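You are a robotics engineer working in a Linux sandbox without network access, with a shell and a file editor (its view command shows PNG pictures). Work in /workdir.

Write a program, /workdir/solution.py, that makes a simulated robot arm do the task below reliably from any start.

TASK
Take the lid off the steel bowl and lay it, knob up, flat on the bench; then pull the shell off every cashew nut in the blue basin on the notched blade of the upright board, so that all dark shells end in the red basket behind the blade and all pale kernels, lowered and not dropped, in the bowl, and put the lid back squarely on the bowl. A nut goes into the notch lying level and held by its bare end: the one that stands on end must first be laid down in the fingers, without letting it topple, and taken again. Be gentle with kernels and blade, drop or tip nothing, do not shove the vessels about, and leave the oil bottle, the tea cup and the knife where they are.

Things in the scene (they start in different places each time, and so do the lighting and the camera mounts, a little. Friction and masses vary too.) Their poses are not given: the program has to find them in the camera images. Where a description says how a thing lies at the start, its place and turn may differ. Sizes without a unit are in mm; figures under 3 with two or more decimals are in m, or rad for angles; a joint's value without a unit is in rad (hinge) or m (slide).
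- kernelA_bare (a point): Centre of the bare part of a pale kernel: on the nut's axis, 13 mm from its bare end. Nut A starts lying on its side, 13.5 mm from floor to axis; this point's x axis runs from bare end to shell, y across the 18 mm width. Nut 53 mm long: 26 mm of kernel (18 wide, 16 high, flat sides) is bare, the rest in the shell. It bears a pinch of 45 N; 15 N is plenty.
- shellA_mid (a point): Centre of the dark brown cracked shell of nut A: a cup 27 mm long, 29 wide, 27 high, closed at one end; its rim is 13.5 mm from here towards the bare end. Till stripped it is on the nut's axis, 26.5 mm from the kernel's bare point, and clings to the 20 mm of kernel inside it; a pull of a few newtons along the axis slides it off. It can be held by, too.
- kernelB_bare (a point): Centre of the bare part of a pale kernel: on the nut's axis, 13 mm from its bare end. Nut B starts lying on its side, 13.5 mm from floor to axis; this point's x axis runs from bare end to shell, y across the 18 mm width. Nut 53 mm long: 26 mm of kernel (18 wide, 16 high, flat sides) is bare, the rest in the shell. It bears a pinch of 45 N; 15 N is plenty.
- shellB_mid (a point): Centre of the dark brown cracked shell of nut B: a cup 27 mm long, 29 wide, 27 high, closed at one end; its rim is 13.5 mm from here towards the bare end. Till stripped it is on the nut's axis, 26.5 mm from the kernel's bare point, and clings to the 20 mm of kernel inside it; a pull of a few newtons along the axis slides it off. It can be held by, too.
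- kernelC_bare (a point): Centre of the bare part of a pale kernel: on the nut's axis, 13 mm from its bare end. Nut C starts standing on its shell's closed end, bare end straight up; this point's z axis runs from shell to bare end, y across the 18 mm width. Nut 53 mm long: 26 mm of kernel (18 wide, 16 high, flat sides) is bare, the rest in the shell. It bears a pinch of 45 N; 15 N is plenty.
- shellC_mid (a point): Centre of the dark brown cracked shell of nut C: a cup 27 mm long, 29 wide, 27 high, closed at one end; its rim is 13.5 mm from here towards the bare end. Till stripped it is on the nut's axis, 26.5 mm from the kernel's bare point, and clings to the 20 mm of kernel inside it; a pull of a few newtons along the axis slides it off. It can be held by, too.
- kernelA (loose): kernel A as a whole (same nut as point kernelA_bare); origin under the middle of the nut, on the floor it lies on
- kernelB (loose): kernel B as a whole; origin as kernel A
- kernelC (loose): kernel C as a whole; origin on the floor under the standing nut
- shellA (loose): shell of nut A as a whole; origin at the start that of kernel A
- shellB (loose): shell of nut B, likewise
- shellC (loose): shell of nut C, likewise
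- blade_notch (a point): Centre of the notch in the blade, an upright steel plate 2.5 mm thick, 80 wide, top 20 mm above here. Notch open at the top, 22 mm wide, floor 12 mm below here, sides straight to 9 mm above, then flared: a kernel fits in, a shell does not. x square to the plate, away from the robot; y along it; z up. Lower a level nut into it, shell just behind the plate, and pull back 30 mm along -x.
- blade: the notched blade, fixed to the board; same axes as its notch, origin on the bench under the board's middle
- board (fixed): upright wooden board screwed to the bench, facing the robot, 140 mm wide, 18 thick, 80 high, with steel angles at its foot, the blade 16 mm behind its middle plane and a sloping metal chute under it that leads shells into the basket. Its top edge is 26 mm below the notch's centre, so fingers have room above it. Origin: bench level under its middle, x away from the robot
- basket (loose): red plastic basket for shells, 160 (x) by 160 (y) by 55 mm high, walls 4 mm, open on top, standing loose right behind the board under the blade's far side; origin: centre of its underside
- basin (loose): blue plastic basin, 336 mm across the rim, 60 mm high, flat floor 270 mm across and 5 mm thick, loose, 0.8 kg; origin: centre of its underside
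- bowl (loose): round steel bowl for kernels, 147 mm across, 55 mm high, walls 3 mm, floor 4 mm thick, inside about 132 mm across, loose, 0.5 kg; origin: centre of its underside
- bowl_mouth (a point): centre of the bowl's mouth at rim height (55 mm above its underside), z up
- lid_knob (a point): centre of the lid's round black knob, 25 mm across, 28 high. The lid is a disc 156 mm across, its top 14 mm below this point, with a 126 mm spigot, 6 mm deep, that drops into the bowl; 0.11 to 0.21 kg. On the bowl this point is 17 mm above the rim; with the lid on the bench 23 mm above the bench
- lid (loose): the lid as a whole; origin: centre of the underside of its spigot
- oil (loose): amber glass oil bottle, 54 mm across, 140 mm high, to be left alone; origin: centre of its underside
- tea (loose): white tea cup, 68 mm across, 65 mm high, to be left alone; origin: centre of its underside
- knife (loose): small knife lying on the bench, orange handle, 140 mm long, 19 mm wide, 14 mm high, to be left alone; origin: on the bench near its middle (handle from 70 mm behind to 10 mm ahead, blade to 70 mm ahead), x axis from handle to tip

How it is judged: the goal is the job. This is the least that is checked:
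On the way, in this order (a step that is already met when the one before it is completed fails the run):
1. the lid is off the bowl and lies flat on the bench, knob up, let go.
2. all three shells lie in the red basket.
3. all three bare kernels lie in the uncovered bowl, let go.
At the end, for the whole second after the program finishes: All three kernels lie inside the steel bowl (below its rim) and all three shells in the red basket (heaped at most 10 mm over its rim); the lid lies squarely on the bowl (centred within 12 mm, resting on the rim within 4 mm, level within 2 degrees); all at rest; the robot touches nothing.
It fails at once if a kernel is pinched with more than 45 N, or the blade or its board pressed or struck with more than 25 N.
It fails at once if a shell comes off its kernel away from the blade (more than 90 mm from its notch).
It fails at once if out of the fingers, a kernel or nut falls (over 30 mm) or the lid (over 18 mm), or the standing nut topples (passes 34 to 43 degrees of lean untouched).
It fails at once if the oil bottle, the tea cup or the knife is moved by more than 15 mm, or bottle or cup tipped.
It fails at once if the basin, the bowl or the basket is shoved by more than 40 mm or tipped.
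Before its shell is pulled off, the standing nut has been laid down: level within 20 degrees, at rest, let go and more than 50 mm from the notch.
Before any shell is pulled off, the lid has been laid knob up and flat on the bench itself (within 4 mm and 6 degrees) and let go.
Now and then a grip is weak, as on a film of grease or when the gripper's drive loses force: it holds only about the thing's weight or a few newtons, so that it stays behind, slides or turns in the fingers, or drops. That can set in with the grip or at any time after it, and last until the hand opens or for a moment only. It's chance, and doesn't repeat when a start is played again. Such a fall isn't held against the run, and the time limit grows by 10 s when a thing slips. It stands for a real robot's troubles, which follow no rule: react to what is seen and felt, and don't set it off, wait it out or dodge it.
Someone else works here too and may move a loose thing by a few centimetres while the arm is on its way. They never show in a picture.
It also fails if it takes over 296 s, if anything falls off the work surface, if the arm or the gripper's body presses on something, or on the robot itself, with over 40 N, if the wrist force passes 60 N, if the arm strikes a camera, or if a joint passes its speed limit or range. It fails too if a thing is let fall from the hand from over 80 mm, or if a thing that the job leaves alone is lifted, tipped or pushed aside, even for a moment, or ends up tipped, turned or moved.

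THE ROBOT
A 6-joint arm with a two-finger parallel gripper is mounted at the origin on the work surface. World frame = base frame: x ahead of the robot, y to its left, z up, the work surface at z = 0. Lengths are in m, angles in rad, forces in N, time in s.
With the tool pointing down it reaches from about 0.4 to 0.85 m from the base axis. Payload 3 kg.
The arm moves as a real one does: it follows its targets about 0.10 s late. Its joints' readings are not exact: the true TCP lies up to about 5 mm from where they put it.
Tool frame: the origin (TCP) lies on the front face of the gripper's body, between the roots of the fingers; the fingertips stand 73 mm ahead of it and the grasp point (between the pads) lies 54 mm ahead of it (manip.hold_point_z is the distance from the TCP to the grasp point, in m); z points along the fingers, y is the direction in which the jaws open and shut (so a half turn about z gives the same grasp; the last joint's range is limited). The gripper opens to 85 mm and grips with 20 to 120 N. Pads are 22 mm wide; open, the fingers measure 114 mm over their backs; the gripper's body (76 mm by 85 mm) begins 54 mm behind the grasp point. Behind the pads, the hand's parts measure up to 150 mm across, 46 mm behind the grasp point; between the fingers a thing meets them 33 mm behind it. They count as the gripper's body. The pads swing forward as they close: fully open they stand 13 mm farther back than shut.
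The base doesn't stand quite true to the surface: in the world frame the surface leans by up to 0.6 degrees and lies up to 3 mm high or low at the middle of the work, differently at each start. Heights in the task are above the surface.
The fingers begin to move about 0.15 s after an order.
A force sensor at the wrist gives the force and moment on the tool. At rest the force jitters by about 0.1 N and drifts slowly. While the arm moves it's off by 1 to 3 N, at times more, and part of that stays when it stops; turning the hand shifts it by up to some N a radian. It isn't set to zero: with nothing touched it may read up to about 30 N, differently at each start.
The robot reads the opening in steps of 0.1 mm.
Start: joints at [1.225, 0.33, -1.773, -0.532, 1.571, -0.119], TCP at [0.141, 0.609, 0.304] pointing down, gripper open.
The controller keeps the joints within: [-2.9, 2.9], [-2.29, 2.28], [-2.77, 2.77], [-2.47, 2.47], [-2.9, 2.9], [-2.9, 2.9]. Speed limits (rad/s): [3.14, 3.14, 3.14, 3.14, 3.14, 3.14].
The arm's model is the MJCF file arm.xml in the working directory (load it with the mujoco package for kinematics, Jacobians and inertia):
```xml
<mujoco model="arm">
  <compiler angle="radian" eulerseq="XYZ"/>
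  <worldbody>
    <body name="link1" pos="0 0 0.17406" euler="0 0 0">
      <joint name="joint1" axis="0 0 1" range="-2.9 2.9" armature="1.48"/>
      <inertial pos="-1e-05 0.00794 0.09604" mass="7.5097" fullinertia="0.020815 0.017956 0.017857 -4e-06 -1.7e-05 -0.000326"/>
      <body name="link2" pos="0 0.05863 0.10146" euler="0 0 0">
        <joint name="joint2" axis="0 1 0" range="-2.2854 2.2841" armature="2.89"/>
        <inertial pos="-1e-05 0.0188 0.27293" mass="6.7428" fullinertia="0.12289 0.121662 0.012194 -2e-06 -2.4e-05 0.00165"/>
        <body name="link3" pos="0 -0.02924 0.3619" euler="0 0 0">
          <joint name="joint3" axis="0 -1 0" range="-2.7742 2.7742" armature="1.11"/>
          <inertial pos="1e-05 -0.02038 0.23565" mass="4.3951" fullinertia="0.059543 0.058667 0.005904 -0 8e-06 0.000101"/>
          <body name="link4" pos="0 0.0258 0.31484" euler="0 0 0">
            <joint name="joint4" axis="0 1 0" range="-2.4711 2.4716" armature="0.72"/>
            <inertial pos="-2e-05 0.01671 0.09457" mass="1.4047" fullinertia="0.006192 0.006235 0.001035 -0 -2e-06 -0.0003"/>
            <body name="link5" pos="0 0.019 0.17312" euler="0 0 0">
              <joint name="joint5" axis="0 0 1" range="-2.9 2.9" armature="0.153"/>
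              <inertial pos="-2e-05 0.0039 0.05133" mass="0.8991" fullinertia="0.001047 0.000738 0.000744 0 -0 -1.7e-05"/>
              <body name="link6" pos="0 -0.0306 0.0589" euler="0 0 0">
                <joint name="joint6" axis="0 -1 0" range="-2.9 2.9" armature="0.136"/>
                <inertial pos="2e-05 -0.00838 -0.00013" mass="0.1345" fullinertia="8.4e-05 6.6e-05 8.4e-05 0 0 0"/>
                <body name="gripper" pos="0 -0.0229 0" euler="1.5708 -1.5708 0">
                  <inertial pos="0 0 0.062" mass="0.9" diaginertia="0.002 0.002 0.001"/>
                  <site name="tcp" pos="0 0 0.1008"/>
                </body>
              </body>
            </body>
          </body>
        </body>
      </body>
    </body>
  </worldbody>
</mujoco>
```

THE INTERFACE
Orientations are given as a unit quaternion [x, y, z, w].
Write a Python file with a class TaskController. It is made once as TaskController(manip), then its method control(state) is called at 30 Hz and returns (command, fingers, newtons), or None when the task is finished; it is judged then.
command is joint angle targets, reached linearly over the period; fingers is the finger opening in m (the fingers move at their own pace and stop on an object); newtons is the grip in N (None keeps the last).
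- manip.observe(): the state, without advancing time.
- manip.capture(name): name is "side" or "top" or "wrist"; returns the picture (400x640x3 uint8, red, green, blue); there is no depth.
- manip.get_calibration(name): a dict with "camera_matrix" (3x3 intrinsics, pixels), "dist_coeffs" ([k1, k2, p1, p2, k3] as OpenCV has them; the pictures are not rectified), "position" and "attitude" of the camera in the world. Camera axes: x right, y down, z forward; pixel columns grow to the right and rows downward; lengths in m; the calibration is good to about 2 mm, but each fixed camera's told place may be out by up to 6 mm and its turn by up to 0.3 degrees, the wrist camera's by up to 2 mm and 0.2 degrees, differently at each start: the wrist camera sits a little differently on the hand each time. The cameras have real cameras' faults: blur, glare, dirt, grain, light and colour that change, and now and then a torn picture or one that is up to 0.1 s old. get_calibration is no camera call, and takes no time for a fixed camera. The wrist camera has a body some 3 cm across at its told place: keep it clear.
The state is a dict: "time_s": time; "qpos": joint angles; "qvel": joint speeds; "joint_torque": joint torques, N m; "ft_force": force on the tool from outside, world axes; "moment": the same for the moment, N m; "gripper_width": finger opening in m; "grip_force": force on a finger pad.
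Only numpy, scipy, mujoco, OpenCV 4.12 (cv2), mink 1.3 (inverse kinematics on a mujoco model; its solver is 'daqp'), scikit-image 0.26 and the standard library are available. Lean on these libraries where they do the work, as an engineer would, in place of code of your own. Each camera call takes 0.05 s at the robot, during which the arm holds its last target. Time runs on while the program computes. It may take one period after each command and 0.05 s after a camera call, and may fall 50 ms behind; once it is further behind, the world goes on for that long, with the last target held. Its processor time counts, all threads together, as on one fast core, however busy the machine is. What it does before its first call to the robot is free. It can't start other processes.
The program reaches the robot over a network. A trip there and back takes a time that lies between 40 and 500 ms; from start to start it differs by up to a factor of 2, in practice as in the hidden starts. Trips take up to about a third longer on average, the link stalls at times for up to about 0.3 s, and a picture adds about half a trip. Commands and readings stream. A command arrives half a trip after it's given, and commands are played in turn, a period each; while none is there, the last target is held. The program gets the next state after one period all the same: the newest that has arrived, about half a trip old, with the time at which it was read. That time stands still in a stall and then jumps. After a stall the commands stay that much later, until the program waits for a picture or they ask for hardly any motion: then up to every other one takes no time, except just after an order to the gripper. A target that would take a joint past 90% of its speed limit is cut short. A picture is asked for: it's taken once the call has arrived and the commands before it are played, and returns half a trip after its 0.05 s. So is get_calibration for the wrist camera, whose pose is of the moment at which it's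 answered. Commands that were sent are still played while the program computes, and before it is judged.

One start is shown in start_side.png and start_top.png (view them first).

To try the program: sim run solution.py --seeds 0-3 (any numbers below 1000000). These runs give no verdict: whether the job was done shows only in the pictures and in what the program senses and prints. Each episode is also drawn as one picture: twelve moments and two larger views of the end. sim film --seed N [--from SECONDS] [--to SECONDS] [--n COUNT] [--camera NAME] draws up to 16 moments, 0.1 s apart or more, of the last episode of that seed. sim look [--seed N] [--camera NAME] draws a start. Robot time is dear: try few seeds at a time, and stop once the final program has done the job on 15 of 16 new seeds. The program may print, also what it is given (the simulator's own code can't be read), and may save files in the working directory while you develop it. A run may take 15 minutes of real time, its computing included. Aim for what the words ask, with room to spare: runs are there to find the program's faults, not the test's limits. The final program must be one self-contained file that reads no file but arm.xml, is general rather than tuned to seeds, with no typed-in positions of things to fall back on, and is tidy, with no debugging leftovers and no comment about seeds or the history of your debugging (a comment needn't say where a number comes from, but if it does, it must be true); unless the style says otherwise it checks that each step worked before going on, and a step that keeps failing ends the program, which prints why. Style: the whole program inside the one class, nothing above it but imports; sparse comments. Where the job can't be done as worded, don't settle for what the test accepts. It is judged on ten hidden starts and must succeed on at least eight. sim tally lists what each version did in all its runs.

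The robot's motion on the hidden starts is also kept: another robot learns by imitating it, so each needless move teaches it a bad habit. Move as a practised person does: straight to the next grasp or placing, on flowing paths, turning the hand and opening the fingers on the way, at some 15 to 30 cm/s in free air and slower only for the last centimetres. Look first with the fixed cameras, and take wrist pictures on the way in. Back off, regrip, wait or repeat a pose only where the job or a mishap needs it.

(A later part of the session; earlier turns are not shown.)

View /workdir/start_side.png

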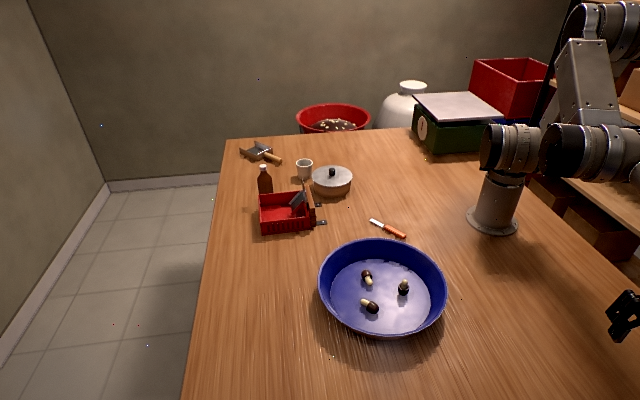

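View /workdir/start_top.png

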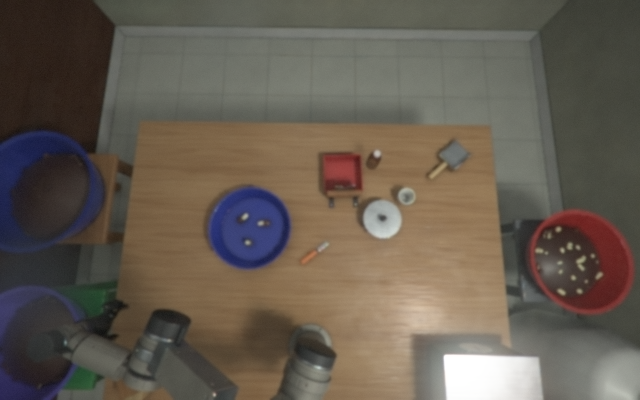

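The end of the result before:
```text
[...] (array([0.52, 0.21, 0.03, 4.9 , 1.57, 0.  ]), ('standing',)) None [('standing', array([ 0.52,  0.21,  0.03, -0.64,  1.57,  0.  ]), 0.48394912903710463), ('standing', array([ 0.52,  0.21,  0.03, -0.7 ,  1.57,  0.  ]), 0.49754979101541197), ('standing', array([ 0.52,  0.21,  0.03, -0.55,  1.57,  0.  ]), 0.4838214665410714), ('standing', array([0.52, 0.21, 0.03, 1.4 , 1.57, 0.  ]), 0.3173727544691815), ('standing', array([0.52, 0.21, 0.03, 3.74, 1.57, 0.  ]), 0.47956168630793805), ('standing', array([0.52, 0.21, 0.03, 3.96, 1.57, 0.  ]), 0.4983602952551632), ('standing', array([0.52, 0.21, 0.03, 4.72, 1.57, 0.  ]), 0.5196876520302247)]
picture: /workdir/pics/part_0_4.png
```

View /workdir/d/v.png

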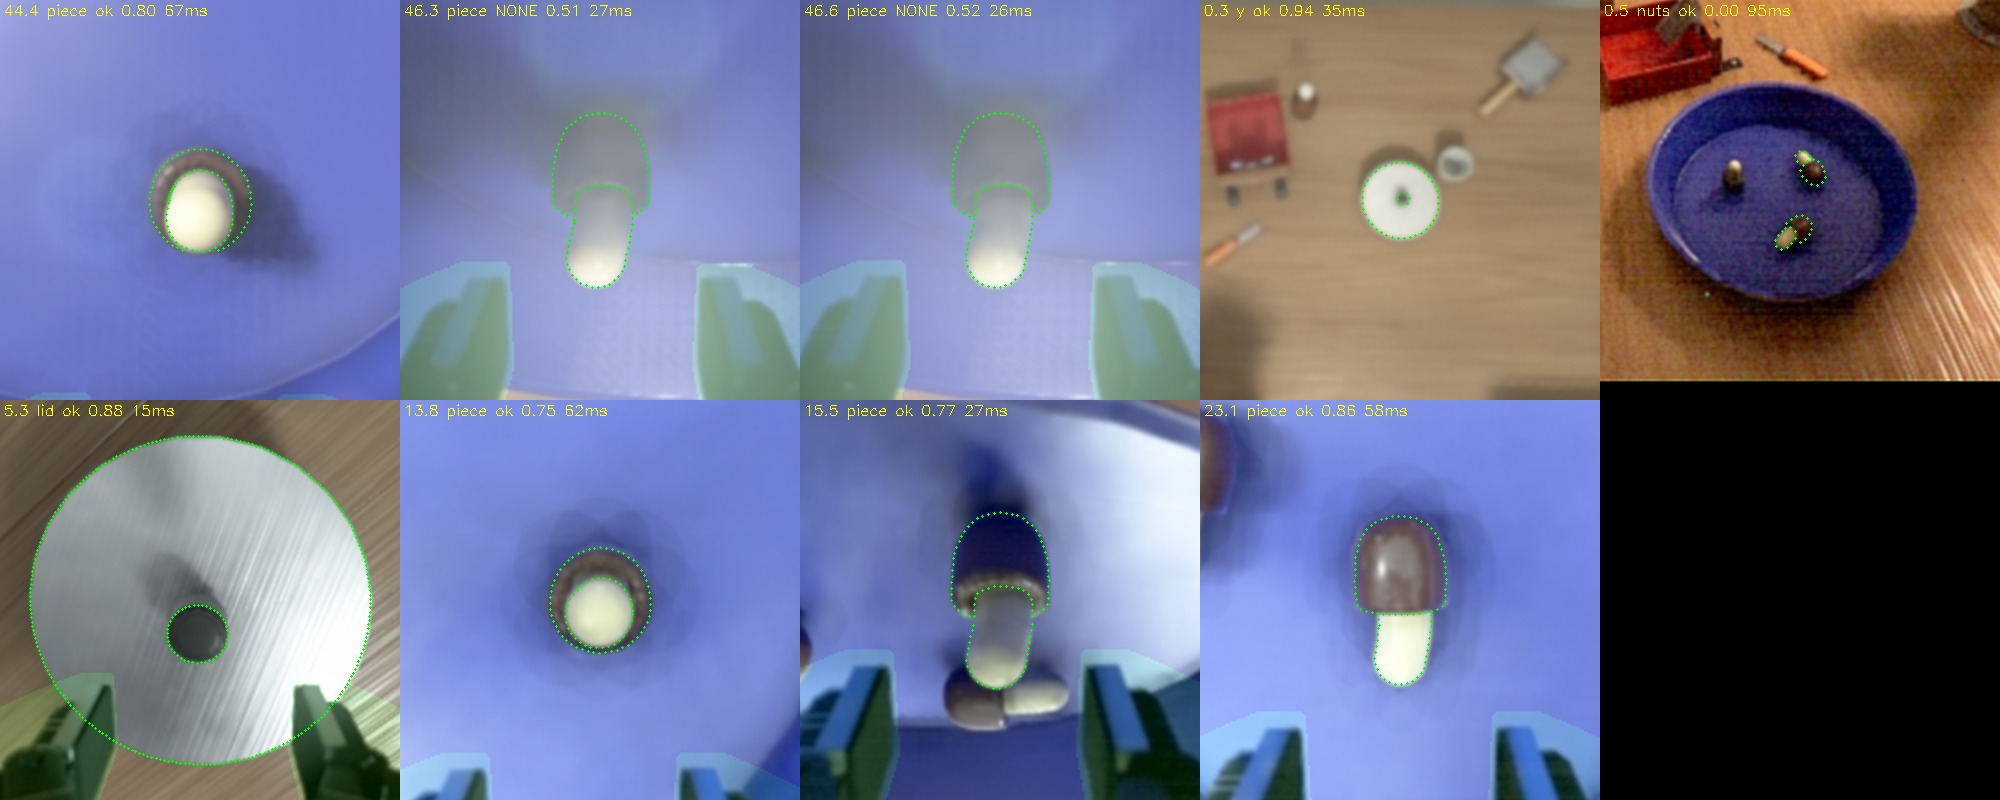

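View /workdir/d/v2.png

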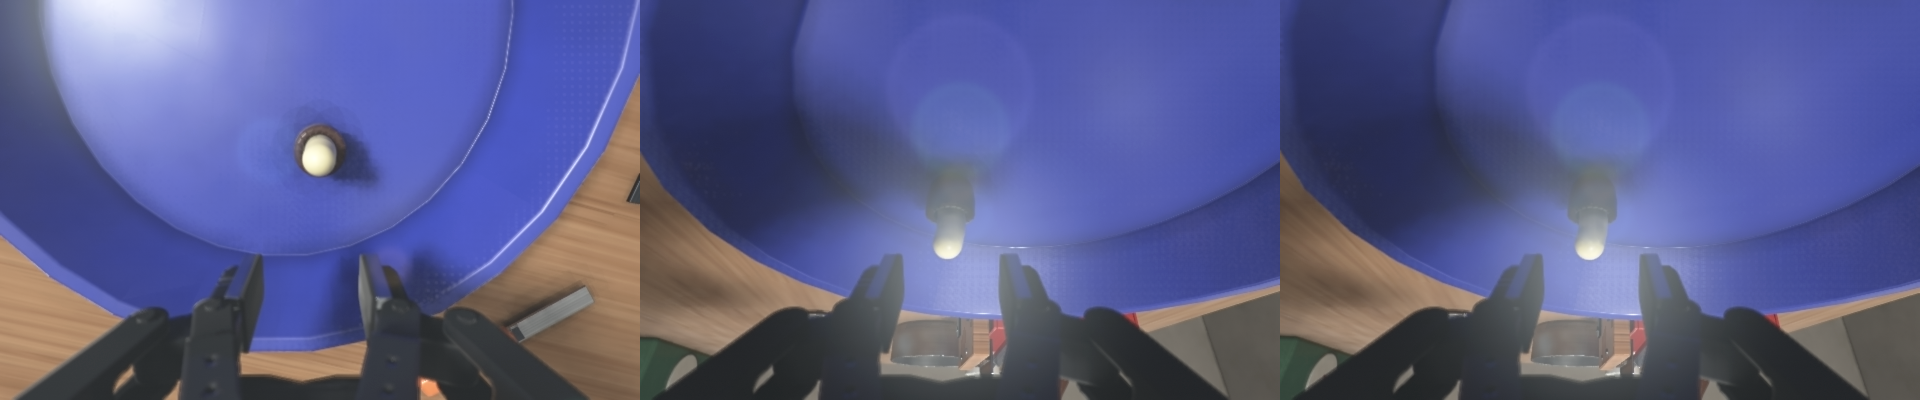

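```bash
cd /workdir; cat > dev/t7.py <<'E'
from show import *
a=np.linspace(0,2*np.pi,120,endpoint=False)
disc=lambda r,z:np.c_[r*np.cos(a),r*np.sin(a),0*a+z]/1000
dr=[]
for k in ks[:5]:
    L,c=load(k); print(k,[e[1] for e in L['ev'] if e[1][:3]=='w=['], [round(l[2]*1000,1) for l in L['fits'][-1]['levels']])
    for f in L['fits']:
        if f['n']!='find_piece' or f['r'] is None: continue
        w=L['views'][f['i']]; v=c.make_view(*w[:4])
        if v['axes'][2,2]>-.95: continue
        b=c.scan(v,[('basin',f['basin'])],.06,.004,.18)[0][1]; b[2]=0; o=[]
        for nm,sh in (('rim',[(disc(167.2,60),0,True)]),('floor',[(disc(134.5,5),0,True)]),('both',[(disc(134.5,5),0,True),(disc(167.2,60),1,True)])):
            c.shapes['x']=sh; x,m=c.fit(v,'x',b,[.005,.005,.005,0,0,0],(8,6,4,3,3)); o+=[nm,x[:3]*1000,round(m,2)]
        print('  nut %s %.1f'%(f['r'][0][0],(f['r'][1][2]-c.RISE[f['r'][0]]-.005)*1000),*o)
        if len(dr)<6 and f['r'][0]=='lying' and w[4]<33 and (k!=ks[0] or w[4]<20):
            im=cv2.resize(w[1],None,fx=1.5,fy=1.5,interpolation=cv2.INTER_CUBIC)
            for p in c.project(v,c.place(c.outline(v,'x',x,12)[0],x)): cv2.circle(im,tuple((p*1.5+.25).round().astype(int).tolist()),1,(0,255,0),-1)
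            dr.append(im)
sheet(dr,2)
E
python dev/t7.py
```

View /workdir/d/v.png

```text
0.68586 [] [np.float64(2.1), np.float64(2.8), np.float64(2.1), np.float64(6.2)]
  nut l 2.8 rim [533.95 323.44  -1.11] 0.46 floor [528.38 321.96   3.73] 0.86 both [533.58 322.93  -1.4 ] 0.32
  nut l 2.1 rim [530. 324.   0.] 0.0 floor [529.5  322.37   5.61] 0.65 both [530.07 326.89  -0.2 ] 0.41
  nut s 5.8 rim [514. 320.   0.] 0.0 floor [528.7  321.15   4.3 ] 0.81 both [528.66 321.12   4.31] 0.73
  nut l 6.2 rim [539.12 274.55   0.84] 0.16 floor [540.77 276.77   3.59] 0.07 both [539.4  274.55   1.01] 0.12
0.69155 ['w=[T8.0]', 'w=[-0.0]', 'w=[-0.0]', 'w=[T7.6]', 'w=[-0.0]', 'w=[T4.2]'] [np.float64(1.0), np.float64(-0.9), np.float64(-1.6), np.float64(-0.5)]
  nut l -0.9 rim [530. 320.   0.] 0.0 floor [519.25 319.71  -0.15] 0.89 both [519.12 319.92   0.17] 0.82
  nut l -1.6 rim [529.2  280.22  -7.77] 0.22 floor [530.66 285.68   0.98] 0.09 both [531.49 279.98  -0.38] 0.15
  nut s 0.6 rim [514. 316.   0.] 0.0 floor [519.2  321.36   0.68] 0.78 both [519.31 321.22   1.21] 0.7
  nut l -0.5 rim [513.47 321.92  -4.19] 0.42 floor [520.41 320.93  -0.17] 0.83 both [513.78 320.99  -4.77] 0.27
0.68020 ['w=[T5.8]', 'w=[T5.1]', 'w=[-0.0]'] [np.float64(-0.9), np.float64(0.6), np.float64(0.6)]
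  nut l 0.6 rim [557.37 197.28 -12.08] 0.1 floor [553.28 183.83   0.82] 0.09 both [555.48 197.64  -6.81] 0.07
  nut l 0.6 rim [574.4  252.46  -2.97] 0.42 floor [569.12 252.99   1.94] 0.48 both [568.99 253.61   2.86] 0.49
  nut s 1.9 rim [562. 248.   0.] 0.0 floor [569.24 252.87   2.29] 0.71 both [569.5  252.99   3.01] 0.74
0.65791 ['w=[T3.9]', 'w=[-0.0]', 'w=[-0.0]', 'w=[T6.9]', 'w=[-0.0]', 'w=[T4.3]'] [np.float64(-3.7), np.float64(-6.6), np.float64(-4.1), np.float64(-4.6)]
  nut l -6.6 rim [462.25 238.9   -2.  ] 0.26 floor [458.61 230.49  -3.48] 0.79 both [461.71 238.83  -1.83] 0.24
  nut l -4.1 rim [458. 232.   0.] 0.0 floor [458.24 230.29  -2.58] 0.86 both [458.28 230.6   -2.27] 0.79
  nut s -2.3 rim [447.7  227.    -4.91] 0.39 floor [457.32 229.95  -2.65] 0.83 both [447.92 227.03  -4.93] 0.27
  nut l -4.6 rim [458. 240.   0.] 0.0 floor [458.44 229.64  -3.67] 0.78 both [458.84 229.96  -2.65] 0.59
0.70546 ['w=[T7.0]', 'w=[T5.1]'] [np.float64(4.0)]
  nut s 0.6 rim [502. 300.   0.] 0.0 floor [498.42 307.31   2.52] 0.81 both [498.64 307.31   2.75] 0.75
  nut l -4.8 rim [506. 300.   0.] 0.0 floor [498.85 306.8    1.34] 0.78 both [498.57 306.75   1.88] 0.74
```

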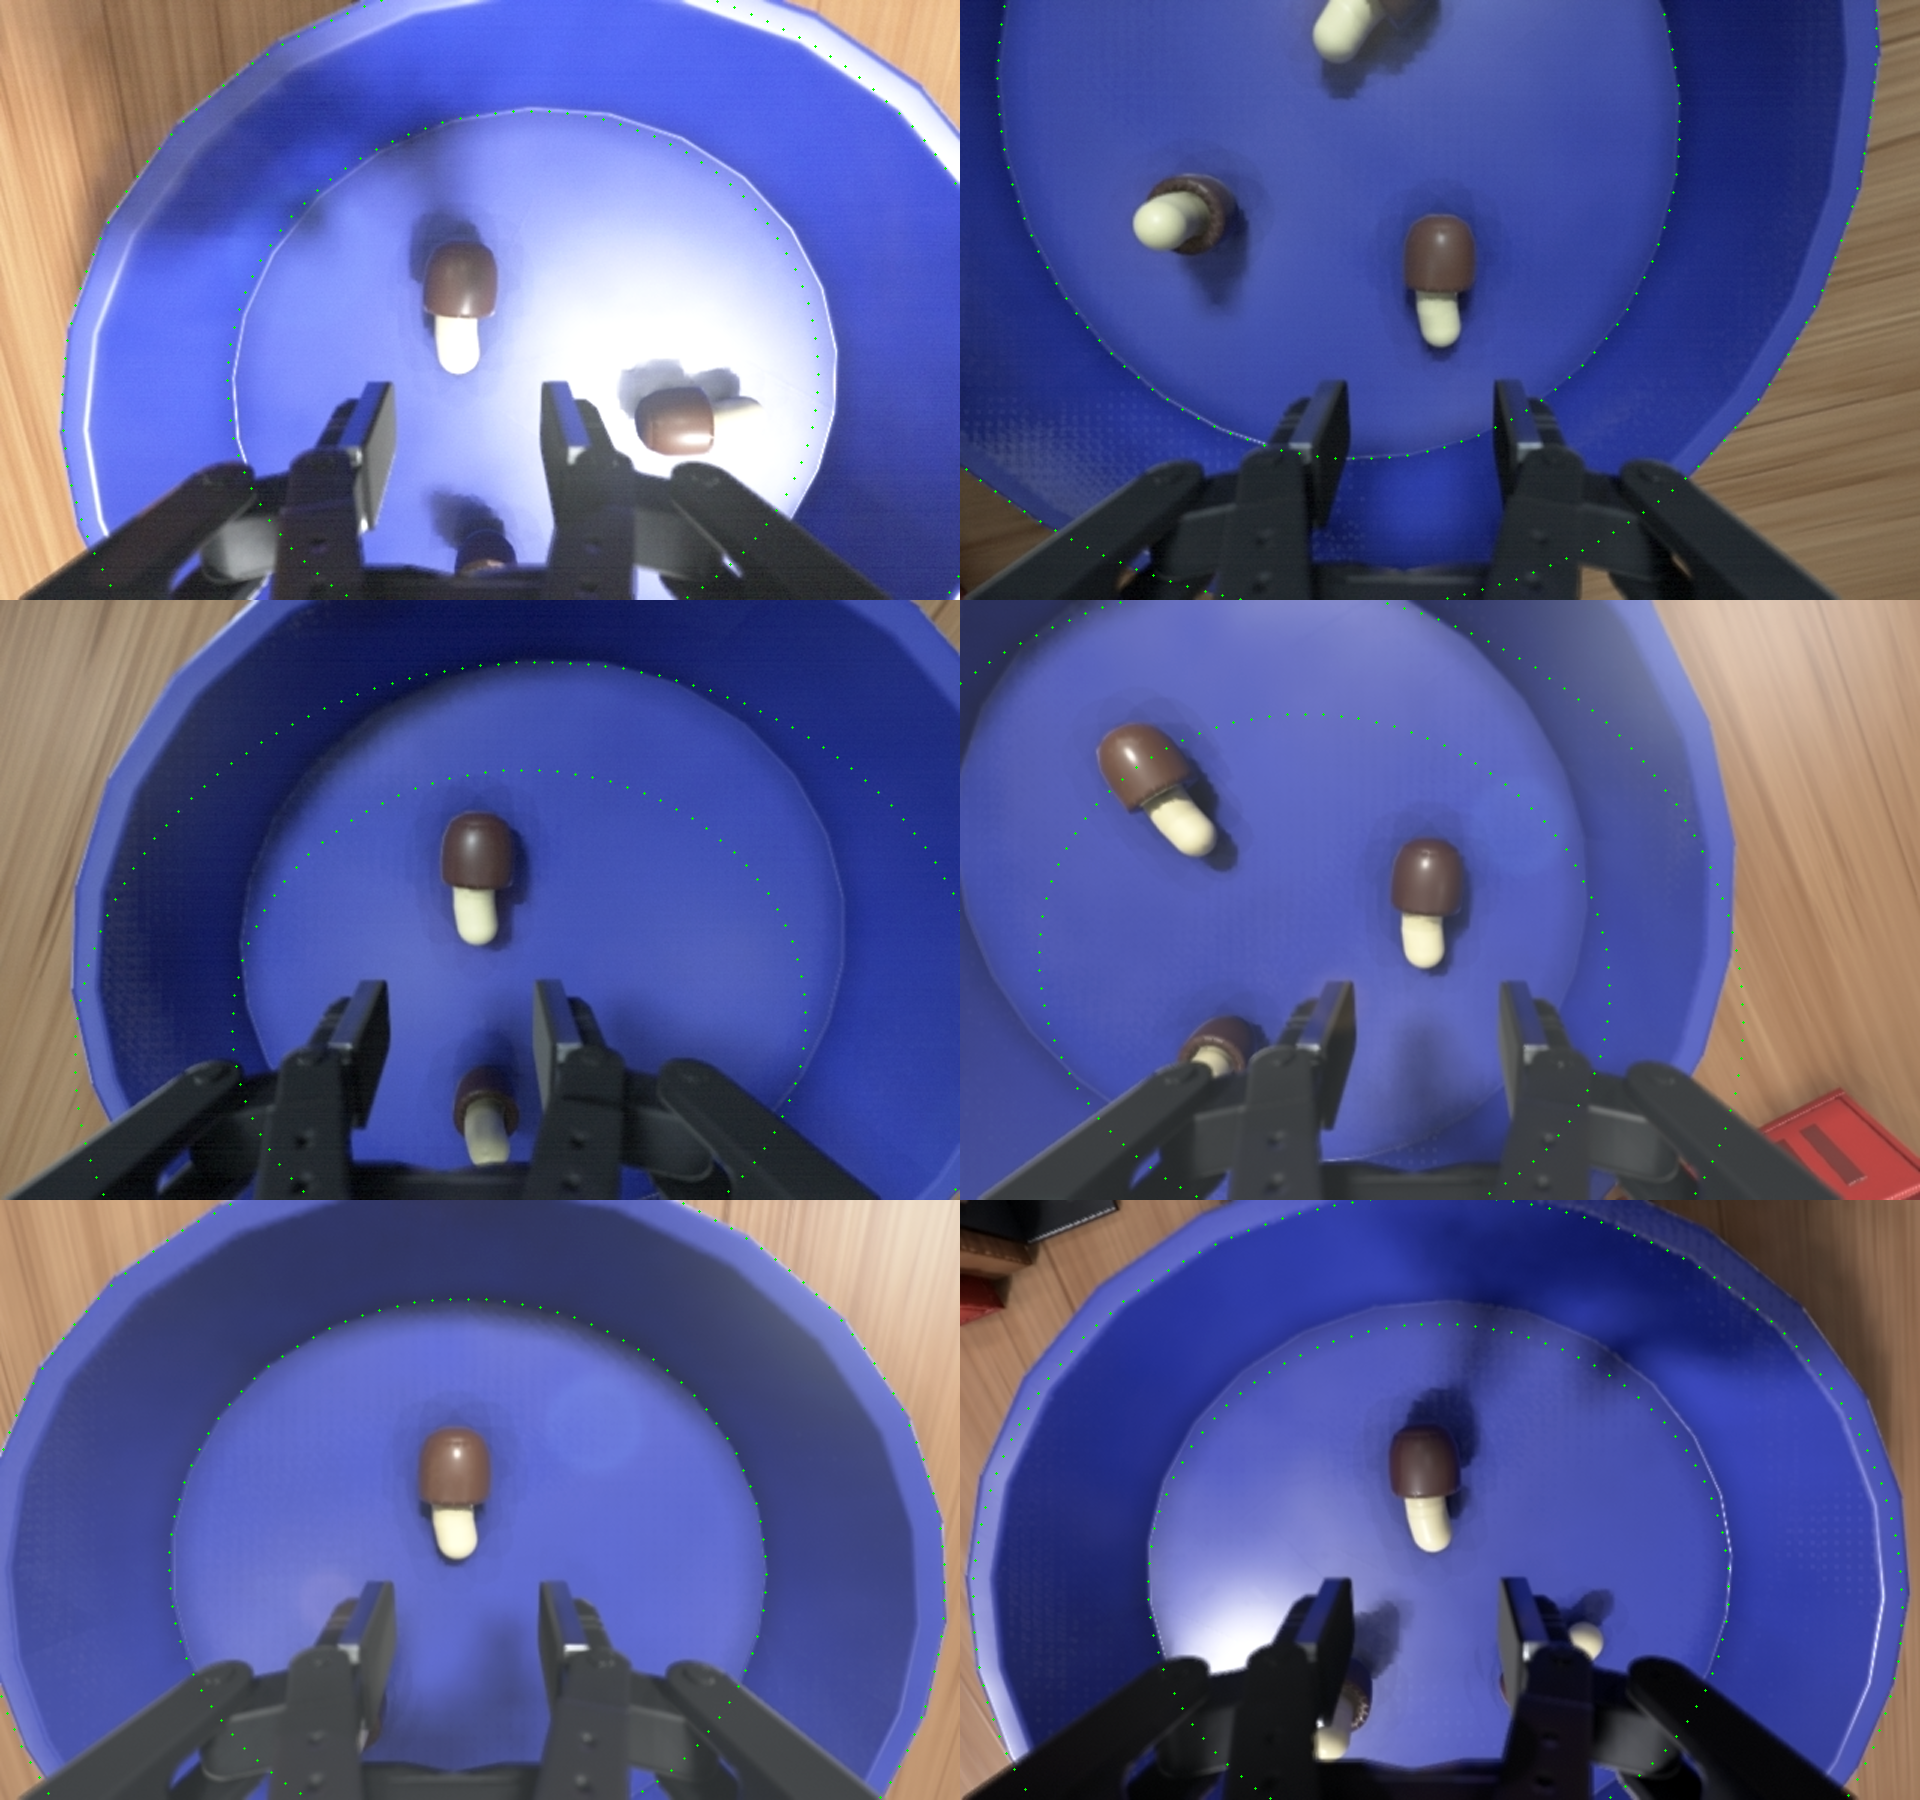

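```bash
cd /workdir; cat > dev/t8.py <<'E'
from show import *
L,c=load('0.65791'); A=np.array(L['log']); t=A[:,0]; i=np.argmax(A[t<12,15])
for a in A[i-14:i+8]: print('%.2f'%a[0],a[13:16]-A[i-14,13:16],c.forward(a[1:7])[0]*1000,round(a[20]*1000,1),a[17].round(1))
for k in ks[1:4]:
    L,c=load(k); A=np.array(L['log']); t=A[:,0]
    for t0,n in L['ev']:
        if n=='pull':
            B=A[(t>=t0)&(t<t0+1.3)]; R=c.turn(np.r_[0,0,0,B[0,21],0,0]); P=np.array([c.forward(q)[0] for q in B[:,1:7]]); e=(P-B[0,18:21])@R*1000; F=(B[:,13:16]-B[0,13:16])@R
            print(k,'err y',e[:,1].min().round(1),e[:,1].max().round(1),'z',e[:,2].min().round(1),e[:,2].max().round(1),'F',F.min(0),F.max(0))
    for f in L['fits']:
        if f['n']=='find_board': print('   board',f['r'][:3]*1000,np.degrees(f['r'][3]).round(2),round(max(a[2] for a in f['all']),2))
        if f['n']=='find_held' and f['r'] is not None:
            v=c.make_view(*L['views'][f['i']][:4]); print('   ',f['a'][0],(f['r'][:3]-v['tip'])@v['axes']*1000,np.degrees([c.wrap(f['r'][3]-np.arctan2(v['axes'][1,0],v['axes'][0,0])),f['r'][4]]),round(max(a[2] for a in f['all']),2))
E
python dev/t8.py
```

```text
9.42 [0. 0. 0.] [ 266.94 -324.48   11.29] 8.9 20.1
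9.45 [ 0.1  -0.28  0.2 ] [ 266.96 -324.55   10.94] 8.6 20.1
9.47 [ 0.14 -0.2   0.08] [ 266.98 -324.59   10.69] 8.3 20.1
9.52 [ 0.28 -0.07  0.13] [ 267.01 -324.66   10.26] 7.9 20.1
9.55 [ 0.24 -0.1   0.34] [ 267.03 -324.7     9.92] 7.6 20.1
9.58 [ 0.4  -0.05  0.21] [ 267.06 -324.75    9.59] 7.3 20.1
9.61 [ 0.2  -0.11  0.22] [ 267.08 -324.77    9.34] 6.9 20.1
9.65 [ 0.35 -0.1  -0.06] [ 267.09 -324.8     8.92] 6.6 20.1
9.68 [0.34 0.04 0.14] [ 267.11 -324.83    8.59] 6.3 20.1
9.71 [ 0.35 -0.05  0.58] [ 267.12 -324.85    8.34] 5.9 20.1
9.74 [-1.01  2.22 11.26] [ 267.21 -325.01    8.2 ] 8.2 21.0
9.78 [-1.77  3.48 16.87] [ 267.4  -325.36    8.17] 8.2 21.5
9.81 [-2.3   4.29 21.24] [ 267.51 -325.54    8.14] 8.2 22.0
9.85 [-3.12  5.77 28.23] [ 267.68 -325.85    8.09] 8.2 22.6
9.88 [-3.77  6.75 33.92] [ 267.82 -326.09    8.06] 8.2 23.1
9.91 [-3.38  6.34 31.87] [ 267.91 -326.25    8.07] 8.2 22.9
9.95 [-3.02  5.35 28.96] [ 267.91 -326.26    8.08] 8.2 22.7
9.97 [-3.05  5.57 28.86] [ 267.9  -326.25    8.08] 8.2 22.7
10.02 [-2.84  5.61 28.83] [ 267.91 -326.26    8.09] 8.2 22.7
10.05 [-3.03  5.42 28.85] [ 267.91 -326.26    8.08] 8.2 22.7
10.08 [-3.09  5.38 28.82] [ 267.91 -326.26    8.09] 8.2 22.7
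10.11 [-0.49  1.03  0.4 ] [ 267.79 -326.07    7.87] 8.2 0.0
0.69155 err y -2.8 1.1 z -1.5 2.5 F [-0.28 -0.52 -1.11] [3.41 5.93 0.37]
0.69155 err y -2.8 1.1 z -1.5 2.5 F [-0.67 -0.24 -0.92] [2.98 6.17 0.86]
0.69155 err y -3.0 1.0 z -1.5 2.5 F [-0.51 -0.24 -0.99] [3.21 5.37 0.59]
    lying [21.13 -0.02 -9.61] [ 1.1  -0.94] 0.74
   board [612.16 -31.22 107.17] 6.41 0.61
    kernel [20.29  0.1  -7.25] [0.07 3.41] 0.61
    kernel [20.56 -0.01 -7.64] [0.18 3.75] 0.66
    lying [20.6  -0.04 -9.86] [1.08 0.59] 0.66
   board [612.09 -31.03 106.74] 6.48 0.62
    kernel [20.2   0.2  -7.54] [-0.08  6.74] 0.59
    kernel [20.48  0.04 -7.93] [0.11 8.  ] 0.6
    lying [21.47  0.25 -9.92] [-0.35 -1.48] 0.71
   board [612.08 -30.35 106.81] 6.57 0.63
    kernel [20.44 -0.08 -7.29] [0.38 2.86] 0.64
    kernel [20.49 -0.05 -7.36] [0.96 2.98] 0.66
0.68020 err y -2.9 1.1 z -1.4 2.5 F [-0.41 -0.9  -0.54] [2.75 5.65 1.04]
0.68020 err y -3.0 1.1 z -1.5 2.5 F [-0.5  -0.45 -0.77] [2.24 4.08 0.78]
    lying [19.79  0.19 -8.76] [-0.42  0.22] 0.66
   board [603.87 -54.89 105.97] 4.22 0.63
    kernel [19.49 -0.34 -7.36] [1.14 2.49] 0.43
    kernel [21.37  0.16 -7.26] [-0.    6.91] 0.85
    lying [19.78  0.44 -9.55] [ 1.37 -2.44] 0.66
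   board [603.99 -54.82 105.6 ] 4.24 0.65
    kernel [18.46 -0.28 -7.36] [0.69 1.73] 0.39
    kernel [19.29  0.07 -8.11] [0.37 3.81] 0.69
0.65791 err y -2.5 1.0 z -1.4 2.3 F [-0.54 -0.85 -1.14] [4.   7.65 0.56]
0.65791 err y -2.6 0.9 z -1.4 2.3 F [-0.2  -0.38 -0.87] [3.87 7.55 0.63]
0.65791 err y -3.3 0.8 z -1.5 2.5 F [-0.29 -0.66 -0.9 ] [2.92 4.43 0.51]
    lying [ 23.3    0.08 -11.28] [-0.41 -3.46] 0.65
   board [599.33 -25.51 102.19] 3.46 0.5
    kernel [22.06 -0.26 -8.7 ] [0.79 7.62] 0.7
    kernel [22.31 -0.   -9.31] [0.3  6.03] 0.76
    lying [ 21.35   0.11 -10.25] [ 0.19 -1.9 ] 0.73
   board [599.43 -25.31 102.48] 3.58 0.54
    kernel [20.47 -0.08 -7.93] [0.65 0.88] 0.78
    kernel [20.48  0.03 -7.66] [0.37 0.98] 0.85
    lying [ 22.16   0.2  -11.53] [-0.57 -1.74] 0.75
   board [599.46 -24.14 102.55] 3.73 0.53
    kernel [20.85 -0.37 -7.78] [1.03 3.97] 0.81
    kernel [21.04 -0.25 -8.26] [0.58 3.19] 0.81
```

```bash
cd /workdir; cat > dev/t9.py <<'E'
from show import *
L,c=load(sys.argv[1]); A=np.array(L['log']); t=A[:,0]
t0=[t0 for t0,n in L['ev'] if n=='pull'][int(sys.argv[2])]
i=np.searchsorted(t,t0); B=A[i:i+46]; R=c.turn(np.r_[0,0,0,B[0,21],0,0])
for b in A[i-3:i+46:2]: print('%.2f'%b[0],'e',(c.forward(b[1:7])[0]-B[0,18:21])@R*1000,'F',(b[13:16]-B[0,13:16])@R,'cmd',((b[7:13]-B[0,7:13])*1000)[[0,1,2,3]],'q',((b[1:7]-B[0,7:13])*1000)[[0,1,2,3]])
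E
python dev/t9.py 0.69155 1
```

```text
38.17 e [0.04 0.01 0.58] F [ 0.09  0.2  -0.02] cmd [0.01 0.05 0.11 0.05] q [ 0.03 -1.41  0.48  1.96]
38.24 e [0.03 0.01 0.06] F [ 0.1   0.01 -0.14] cmd [0.01 0.05 0.11 0.05] q [ 0.03 -0.13  0.2   0.42]
38.31 e [ 0.05 -0.01  0.  ] F [ 0.3  -0.24  0.08] cmd [-0.07 -0.23 -0.48 -0.24] q [0.01 0.09 0.17 0.06]
38.37 e [ 0.07 -0.01  0.02] F [-0.03 -0.08  0.11] cmd [-0.51 -1.79 -3.66 -1.87] q [ 0.02  0.1   0.17 -0.02]
38.43 e [ 0.03  0.01 -0.01] F [ 0.14 -0.05  0.16] cmd [ -1.43  -4.95 -10.13  -5.18] q [ 0.02  0.1   0.06 -0.08]
38.51 e [-0.45  0.15 -0.41] F [ 0.39 -0.09  0.2 ] cmd [ -2.56  -8.86 -18.11  -9.25] q [ 0.02  0.11 -1.32 -0.83]
38.57 e [-1.65  0.51 -1.32] F [ 0.54 -0.03 -0.92] cmd [ -3.72 -12.8  -26.17 -13.37] q [ 0.02 -0.03 -4.68 -2.47]
38.63 e [-3.44  1.05 -1.31] F [ 1.93 -0.03 -0.46] cmd [ -4.89 -16.73 -34.21 -17.47] q [  0.02  -3.26 -11.12  -5.54]
38.70 e [-5.24  0.83 -0.32] F [1.81 0.47 0.26] cmd [ -6.07 -20.66 -42.23 -21.57] q [ -1.23  -8.38 -18.53  -9.81]
38.77 e [-7.41  0.06  0.55] F [1.87 0.49 0.4 ] cmd [ -7.26 -24.58 -50.23 -25.65] q [ -3.56 -13.76 -26.49 -13.86]
38.83 e [-9.72 -0.72  1.19] F [ 1.88  0.26 -0.1 ] cmd [ -8.45 -28.49 -58.21 -29.72] q [ -6.   -18.87 -34.57 -17.89]
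38.90 e [-12.05  -1.38   1.67] F [ 1.67  0.33 -0.68] cmd [ -9.66 -32.39 -66.17 -33.78] q [ -8.26 -23.68 -42.66 -21.95]
38.97 e [-14.37  -1.6    1.96] F [ 2.62  3.9  -0.2 ] cmd [-10.88 -36.28 -74.11 -37.83] q [ -9.88 -28.22 -50.74 -25.94]
39.03 e [-16.7   -1.71   2.15] F [ 2.63  6.17 -0.19] cmd [-12.1  -40.17 -82.03 -41.87] q [-11.3  -32.53 -58.8  -29.96]
39.11 e [-19.32  -1.76   2.23] F [ 2.98  6.08 -0.07] cmd [-13.34 -44.04 -89.94 -45.89] q [-12.75 -37.1  -67.78 -34.52]
39.17 e [-21.66  -1.79   2.24] F [0.79 5.8  0.7 ] cmd [-14.58 -47.91 -97.82 -49.91] q [-14.02 -41.04 -75.72 -38.55]
39.23 e [-23.82  -1.83   2.15] F [0.64 4.89 0.18] cmd [ -15.83  -51.77 -105.67  -53.91] q [-15.21 -44.46 -82.8  -41.93]
39.30 e [-26.18  -2.09   2.19] F [-0.17  0.84  0.29] cmd [ -16.98  -55.26 -112.78  -57.53] q [-16.83 -48.4  -90.71 -46.01]
39.37 e [-28.49  -2.54   2.33] F [-0.08  0.13  0.33] cmd [ -17.71  -57.45 -117.25  -59.8 ] q [-18.85 -52.39 -98.48 -50.15]
39.43 e [-30.78  -2.76   2.41] F [-0.31  0.17  0.28] cmd [ -17.93  -58.14 -118.65  -60.51] q [ -20.44  -56.31 -106.15  -54.09]
39.50 e [-32.73  -2.85   2.47] F [-0.67  0.18  0.24] cmd [ -17.95  -58.18 -118.74  -60.56] q [ -21.67  -59.65 -112.73  -57.45]
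39.57 e [-33.98  -2.58   2.1 ] F [-0.24  0.1   0.44] cmd [ -17.95  -58.18 -118.74  -60.56] q [ -21.92  -60.93 -116.77  -59.63]
39.63 e [-34.63  -2.37   1.59] F [0.08 0.15 0.34] cmd [ -17.95  -58.18 -118.74  -60.56] q [ -21.92  -60.94 -118.45  -60.27]
39.71 e [-34.73  -2.33   1.52] F [0.01 0.02 0.41] cmd [ -17.95  -58.18 -118.74  -60.56] q [ -21.9   -60.94 -118.79  -60.54]
39.77 e [-34.73  -2.33   1.51] F [-0.08  0.21  0.48] cmd [ -17.95  -58.18 -118.74  -60.56] q [ -21.9   -60.93 -118.8   -60.59]
```

```bash
cd /workdir; cat > dev/ed.py <<'E'
def sub(f,a,b):
    f={'h':'dev/p0_head.py','t':'dev/p1_task.py','f':'dev/p2_find.py','v':'dev/p3_vision.py','m':'dev/p4_motion.py'}.get(f,f)
    s=open(f).read(); assert s.count(a)==1,(f,a,s.count(a)); open(f,'w').write(s.replace(a,b))
def between(f,a,b,new):
    f={'h':'dev/p0_head.py','t':'dev/p1_task.py','f':'dev/p2_find.py','v':'dev/p3_vision.py','m':'dev/p4_motion.py'}.get(f,f)
    s=open(f).read(); i=s.index(a); j=s.index(b,i); open(f,'w').write(s[:i]+new+s[j:])
E
cat > dev/e1.py <<'E'
from ed import *
sub('h',"0.035, 0.01\n","0.035, 0.008\n")
sub('h',"DEAD_BAND = 0.0023","DEAD_BAND, SERVO_TIME = 0.004, 0.14")
sub('v','"basin": [(disc(167, 0), 0, True)]','"basin": [(disc(134.5, 0), 0, True)]')
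sub('v',"peak] / 0.06, 0, 1)","peak] / 0.04, 0, 1)")
between('m',"        for i, pose in enumerate(np.vstack([path]","    def grip(",'''        creeping = guard and legs[-1][1] < self.SLOW / 2
        for i, pose in enumerate(np.vstack([path] + [path[-1]] * (4 if guard else 0))):
            step, self.pose = pose - self.pose, pose
            self.q = self.inverse(pose, self.q)
            self.lead = lead * np.exp(-i * self.DT / self.SERVO_TIME)
            if opening and i >= cleared:
                self.opening = opening
            for _ in range(20):
                yield from self.tick()
                if carrying and not self.held_width:
                    yield from self.brake(step)
                    raise self.Mishap("it slipped out of the fingers")
                forces.append(self.state["ft_force"])
                if not guard or i < armed:
                    break
                tip = self.forward(self.state["qpos"])[0]
                if np.linalg.norm(forces[-1] - np.median(forces[max(0, armed - 6):], 0)) > guard:
                    self.pose = np.r_[tip + (0, 0, 0.001), pose[3:]]
                    self.q, self.lead = self.inverse(self.pose, self.q), 0.0
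                    yield from self.pause(0.1)
                    return True
                # The arm is stiff, so a creeping target never runs far ahead of it, however slow the link.
                if not creeping or tip[2] - pose[2] < 0.0022:
                    break
        self.lead = 0.0
        return False

    def brake(self, step):
        self.lead = 0.0
        for share in np.linspace(0.8, 0.1, 5):
            self.pose = self.pose + share * step * (1, 1, step[2] > 0, 1, 1)
            self.q = self.inverse(self.pose, self.q)
            yield

''')
sub('m',"""            raise self.Mishap(f"the fingers closed""","""            yield from self.release(max(self.OPEN, widths[-1] + 0.008))
            raise self.Mishap(f"the fingers closed""")
sub('f',"basin = roundest(blue, 0.168)\n","basin = roundest(blue, 0.168)\n")
sub('f',"        basket = np.r_[centre","        basin[2] = self.BASIN_FLOOR\n        basket = np.r_[centre")
between('f',"    def find_nuts(","    def refine(",'''    def find_basin(self, view):
        """The centre of the basin's floor; the size of that circle gives its height."""
        _, pose, _ = self.scan(view, [("basin", self.basin)], 0.06, 0.002, 0.145)[0]
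        pose, match = self.fit(view, "basin", pose, (0.005, 0.005, 0.005, 0, 0, 0), (8, 5, 3, 3))
        return pose if match > 0.45 else None

    def find_nuts(self, view):
        """Rough poses of the three nuts from the side camera. The top one helps to tell which is standing."""
        lying = self.scan(view, self.guesses(self.basin, ["lying"]), 0.12, 0.002, 0.05, 3)
        if lying[-1][2] < 0.55:
            return None
        bright = cv2.dilate(cv2.GaussianBlur(self.overview["pale"], (0, 0), 1), np.ones((3, 3)))
        standing, odds = [], []
        for _, pose, score in lying:
            _, upright, upright_score = self.scan(view, self.guesses(pose, ["standing"]), 0.025, 0.002, 0.05)[0]
            ends = np.array([self.place((-0.017, 0, 0), p) for p in (upright, pose)])
            up, down = self.sample(bright, self.project(self.overview, ends)[None])[0]
            standing.append(("standing", upright))
            odds.append(upright_score - score + 0.3 * (up - down))
        return [standing[i] if i == np.argmax(odds) else lying[i][:2] for i in range(3)]

''')
sub('f',"(0.005, 0.005, 0.0015, 1, 0, 0)","(0.005, 0.005, 0.0005, 1, 0, 0)")
sub('f',"(0.005, 0.005, 0.004, 0.2, 0, 0.3)","(0.005, 0.005, 0.0005, 0.2, 0, 0.3)")
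sub('f',"if match > 0.55 and abs(pose[2] - self.RISE[name] - self.floor(pose)) < 0.012:","if match > (0.45 if self.apart(pose, point) < 0.015 else 0.6):")
sub('f',"(0.003, 0.003, 0.003, 0.03, 0, 0), (4, 3, 2, 2)","(0.003, 0.003, 0.001, 0.03, 0, 0), (4, 3, 2, 2)")
between('t',"        found = yield from self.see(self.find_piece, pose, (\"kernel\",)","    def search(",'''        names = ("kernel",) if name == "kernel" else ("lying", "standing")
        for _ in range(2):
            yield from self.look()
            basin = self.find_basin(self.view) if self.apart(pose, self.basin) < 0.15 else None
            if basin is not None:
                self.basin = basin
                self.levels.append((*basin[:2], basin[2] - self.BASIN_FLOOR))
            found = self.find_piece(self.view, pose, names)
            if found:
                self.piece = found
                return
        self.lost = True
        raise self.Mishap("nothing lies where it was seen")

''')
between('t',"    def shell_nut(","        yield from self.approach()",'''    def shell_nut(self, slot):
        if self.lost and (yield from self.search(slot)):
            return True
        self.lost = False
        try:
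            return (yield from self.handle_piece(slot))
        except self.Mishap:
            self.lost = self.lost or self.apart(self.pose, self.piece[1]) > 0.06
            raise

    def handle_piece(self, slot):
        """Takes the nut or kernel as far as one grip allows. True once the kernel is in the bowl."""
''')
sub('t','("kernel",) * (self.apart(self.pose, self.board) < 0.08)','("kernel",) * int(self.apart(self.pose, self.board) < 0.08)')
sub('t','self.piece, self.lost = ("lying", nut), False','self.piece = ("lying", nut)')
sub('t',"""        if self.apart(self.pose, self.lid) > 0.001 or self.pose[2] < self.lid[2] + 0.07:
            yield from self.sight_lid(yaw)
""","        yield from self.sight_lid(yaw)\n")
sub('t',"""        yield from self.sight_lid(yaw)
        return self.lid_is_on()
""","        return False\n")
sub('t','"putting the lid back", 5','"putting the lid back", 7')
sub('t',"self.CREEP * 1.2), guard","self.CREEP), guard")
sub('t',"(self.above(down, 0.007), self.SLOW),\n                                  (self.above(down, -0.004)","(self.above(down, 0.004), self.SLOW * 0.7),\n                                  (self.above(down, -0.004)")
sub('t',"""        yield from self.release(0.042)
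""","""        if settled:
            self.levels.append((*self.spot, self.level(self.spot) + self.pose[2] - 0.001 - down[2]))
        yield from self.release(self.OPEN)
""")
sub('t',"down[2] + 0.0045","down[2] + 0.0055")
sub('t',"(down + 0.004 * sweep, self.NEAR * 0.8), (self.above(down, -0.003), self.CREEP * 1.5)","(down + 0.007 * sweep, self.NEAR * 0.8), (self.above(down, -0.003), self.CREEP * 1.3)")
sub('t',"0.0005 - (up + self.offset[2]) / 2","0.0005 - min(up, self.offset[2])")
sub('t',"so it is led by that much","so it gets a push")
sub('t',"        start = self.above(self.pose, max(0.02, 0.085 - self.pose[2]))\n","        if not self.board_known:\n            self.board[2] = self.NOTCH_Z + self.level(self.board)\n        start = self.above(self.pose, max(0.02, 0.085 - self.pose[2]))\n")
sub('f',"            guess = np.r_[self.board[:2], self.NOTCH_Z + self.level(self.board), self.board[3:]]\n","")
sub('f','("board", guess + ','("board", self.board + ')
sub('dev/dbg.py',"""            s.L['cams']=""","""            for t0,n in s.L['ev']:
                if n=='pull':
                    B=A[(A[:,0]>=t0)&(A[:,0]<t0+1.2)]; R=s.turn(np.r_[0,0,0,B[0,21],0,0]); e=(np.array([s.forward(q)[0] for q in B[:,1:7]])-B[0,18:21])@R*1000; F=(B[:,13:16]-B[0,13:16])@R
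                    print('  pull y %.1f..%.1f z %.1f..%.1f F'%(e[:,1].min(),e[:,1].max(),e[:,2].min(),e[:,2].max()),F[abs(F).argmax(0),[0,1,2]].round(1),end=';')
            M={}
            for f in s.L['fits']:
                if f['all']: M.setdefault(f['n'][5:]+(f['a'][0][0] if f['n']=='find_held' else ''),[]).append(max(a[2] for a in f['all']))
            print('\\nmin match',{k:round(min(v),2) for k,v in M.items()},'levels',np.round([l[2]*1000 for l in s.levels],1))
            s.L['cams']=""")
E
python dev/e1.py; cat > dev/t10.py <<'E'
from off import *
for i,D in enumerate(Ds):
    c=ctl(i); v=c.overview=c.make_view('top',D['top'][0],None,0); c.basin,c.basket,c.board,c.lid=c.survey(v); c.bowl=c.lid
    n=c.find_nuts(c.make_view('side',D['side'][0],None,0)); print(i,[(a,p[:2].round(3)*1000) for a,p in n],c.free_spot(v)*1000,c.bowl[:2]*1000)
E
python dev/t10.py; time sim run dev/dbg.py --seeds 4-7
```

```text
0 [('lying', array([556., 256.])), ('lying', array([454., 306.])), ('standing', array([546., 380.]))] [ 266.74 -327.86] [ 470.74 -307.86]
1 [('lying', array([572., 342.])), ('lying', array([466., 348.])), ('standing', array([520., 266.]))] [ 335.86 -261.91] [ 515.86 -305.91]
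2 [('lying', array([570., 318.])), ('lying', array([634., 232.])), ('standing', array([524., 218.]))] [ 381.   -252.83] [ 569.   -260.83]
3 [('lying', array([412., 264.])), ('lying', array([444., 168.])), ('standing', array([508., 250.]))] [ 264.2  -327.54] [ 468.2  -275.54]
4 [('lying', array([494., 362.])), ('lying', array([444., 268.])), ('standing', array([548., 274.]))] [ 307.32 -288.67] [ 491.32 -312.67]
5 [('lying', array([558., 330.])), ('standing', array([450., 314.])), ('lying', array([504., 232.]))] [ 279.94 -318.01] [ 467.94 -326.01]
6 [('lying', array([464., 310.])), ('lying', array([520., 384.])), ('standing', array([582., 298.]))] [ 379.56 -258.57] [ 543.56 -346.57]
7 [('lying', array([562., 372.])), ('lying', array([452., 380.])), ('standing', array([516., 290.]))] [ 285.82 -308.09] [ 469.82 -328.09]
seed 4: ran (98.17 s, 0.75 s of it while the program computed)
  peaks (forces smoothed over 0.04 s; joint_speed as a share of its limit): {'wrist_N': 17.72, 'joint_speed': 0.75}
  printed:
    key 0.70546
    At 16.6 s, shelling nut 1: it slipped out of the fingers
    lid on? True [ 1.4245 -0.9555] 0.6948571768460449 [-0.7618 -0.1243] [0.4312 0.3168]
    Done in 96.8 s
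    weak: ['16.1+0.3']
    F: lid_of=21 pick=2 strip=2 pick=2 strip=2 pull=3 deposi=2 pick=2 strip=4 lay_do=2 pick=3 strip=2 pull=3 deposi=1 pick_s=2 lay_do=9 pick=2 strip=2 pull=3 deposi=2 lid_on=13 lid_on=1 gripmax 25
      pull y -0.0..1.8 z -1.7..0.0 F [ 3.1  0.8 -1.2];  pull y -0.0..1.8 z -1.6..0.0 F [ 2.8  0.6 -0.7];  pull y -0.0..1.8 z -1.7..0.0 F [ 3.4 -0.9 -0.8];
    min match {'y': 0.94, 'lid': 0.87, 'basin': 0.8, 'piece': 0.7, 'heldl': 0.38, 'board': 0.67, 'heldk': 0.78, 'bowl': 0.63, 'held_lid': 0.63} levels [4.  4.1 2.8 3.7 2.7 3.7 2.6 2.9]
    lid_off@0 w=24.2 w=[T8.0] approach@10 pick@14 w=17.4 strip@16 approach@17 pick@18 w=17.4 strip@19 pull@24 deposit@26 w=[-0.0] approach@30 pick@34 w=20.7 strip@39 lay_down@43 w=[-0.0] approach@48 pick@49 w=17.4 strip@51 pull@56 deposit@57 w=[-0.0] approach@62 pick_standing@66 w=17.2 lay_down@69 w=[T4.6] approach@73 pick@75 w=17.4 strip@77 pull@81 deposit@83 w=[-0.0] lid_on@87 w=24.2 w=[T5.3] lid_on@96
seed 5: ran (80.95 s, 0.59 s of it while the program computed)
  peaks (forces smoothed over 0.04 s; joint_speed as a share of its limit): {'wrist_N': 18.23, 'joint_speed': 0.75}
  printed:
    key 0.66847
    lid on? True [ 1.676  -1.4354] 0.415421729516266 [-0.8637  0.2032] [0.3242 0.7524]
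    Done in 79.6 s
    weak: []
    F: lid_of=20 pick=1 strip=2 pull=2 deposi=2 pick=1 strip=2 pull=2 deposi=2 approa=6 pick_s=2 lay_do=5 pick=2 strip=4 pull=2 deposi=2 lid_on=16 lid_on=1 gripmax 23
      pull y 0.0..1.6 z -1.7..0.0 F [ 2.  -0.7  0.5];  pull y -0.0..1.6 z -1.7..2.9 F [2.  0.7 0.8];  pull y -0.0..1.7 z -1.6..0.0 F [2.4 0.6 0.6];
    min match {'y': 0.97, 'lid': 0.92, 'basin': 0.76, 'piece': 0.8, 'heldl': 0.74, 'board': 0.69, 'heldk': 0.77, 'bowl': 0.73, 'held_lid': 0.86} levels [-2.9 -3.7  2.7  1.6  2.1  3.5]
    lid_off@1 w=24.2 w=[T7.2] approach@11 pick@15 w=17.5 strip@17 pull@22 deposit@24 w=[-0.0] approach@28 pick@32 w=17.4 strip@34 pull@39 deposit@41 w=[-0.0] approach@45 pick_standing@49 w=19.7 lay_down@52 w=[T7.6] approach@56 pick@58 w=17.4 strip@60 pull@64 deposit@66 w=[-0.0] lid_on@70 w=24.2 w=[T8.4] lid_on@78
seed 6: ran (79.72 s, 0.59 s of it while the program computed)
  peaks (forces smoothed over 0.04 s; joint_speed as a share of its limit): {'wrist_N': 12.36, 'joint_speed': 0.63}
  printed:
    key 0.69127
    lid on? True [ 1.2877 -0.5885] 0.8348525772790203 [-1.3727 -0.3172] [0.9239 0.5558]
    Done in 78.3 s
    weak: []
    F: lid_of=8 approa=6 pick=1 strip=2 pull=2 deposi=2 pick=1 strip=2 pull=2 deposi=2 pick_s=3 lay_do=5 pick=1 strip=2 pull=13 deposi=6 lid_on=5 lid_on=2 gripmax 28
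      pull y -0.0..1.9 z -1.9..1.0 F [ 2.6 -0.8 -1. ];  pull y 0.0..1.8 z -2.0..1.5 F [2.2 0.7 1.1];  pull y 0.0..2.5 z -2.5..0.0 F [ 6.7 -3.4 11.8];
    min match {'y': 0.9, 'lid': 0.87, 'basin': 0.6, 'piece': 0.77, 'heldl': 0.66, 'board': 0.69, 'heldk': 0.72, 'bowl': 0.72, 'held_lid': 0.72} levels [2.8 3.1 4.3 3.5 4.3 4.8]
    lid_off@0 w=24.2 w=[T8.4] approach@10 pick@14 w=17.4 strip@16 pull@20 deposit@22 w=[--0.0] approach@26 pick@31 w=17.4 strip@32 pull@37 deposit@39 w=[--0.0] approach@43 pick_standing@47 w=17.6 lay_down@51 w=[T4.4] approach@55 pick@56 w=17.4 strip@58 pull@63 deposit@65 w=[T2.2] lid_on@69 w=24.2 w=[T5.5] lid_on@77
seed 7: ran (80.94 s, 0.55 s of it while the program computed)
  peaks (forces smoothed over 0.04 s; joint_speed as a share of its limit): {'wrist_N': 11.27, 'joint_speed': 0.44}
  printed:
    key 0.66370
    lid on? True [ 0.783  -0.5106] 0.42117982321212416 [-0.6976  0.2752] [0.0778 0.7354]
    Done in 79.6 s
    weak: ['19.8+0.0']
    F: lid_of=13 pick=1 strip=2 pull=5 deposi=9 pick=1 strip=2 pull=2 deposi=2 pick_s=3 lay_do=10 pick=2 strip=3 pull=2 deposi=2 lid_on=11 lid_on=1 gripmax 27
      pull y -0.0..1.3 z -1.5..0.3 F [ 3. -1.  5.];  pull y 0.0..1.4 z -1.6..0.0 F [ 1.9 -0.8  1. ];  pull y -0.6..1.9 z -1.7..-0.0 F [ 2.5 -1.2  0.7];
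    min match {'y': 0.92, 'lid': 0.9, 'basin': 0.82, 'piece': 0.8, 'heldl': 0.61, 'board': 0.62, 'heldk': 0.85, 'bowl': 0.77, 'held_lid': 0.77} levels [-1.1 -3.   3.9  5.1  5.1  4.6]
    lid_off@0 w=24.2 w=[T6.1] approach@10 pick@15 w=17.4 strip@17 pull@23 deposit@25 w=[T3.5] approach@29 pick@33 w=17.4 strip@34 pull@39 deposit@41 w=[-0.0] approach@45 pick_standing@49 w=17.4 lay_down@52 w=[T4.7] approach@56 pick@58 w=17.4 strip@60 pull@65 deposit@67 w=[-0.0] lid_on@71 w=24.2 w=[T10.1] lid_on@79
seed 4 drawn, picture: /workdir/pics/film_22_4.png
seed 5 drawn, picture: /workdir/pics/film_22_5.png
seed 6 drawn, picture: /workdir/pics/film_22_6.png
seed 7 drawn, picture: /workdir/pics/film_22_7.png
4 run

real	1m54.467s
user	0m0.026s
sys	0m0.008s
```

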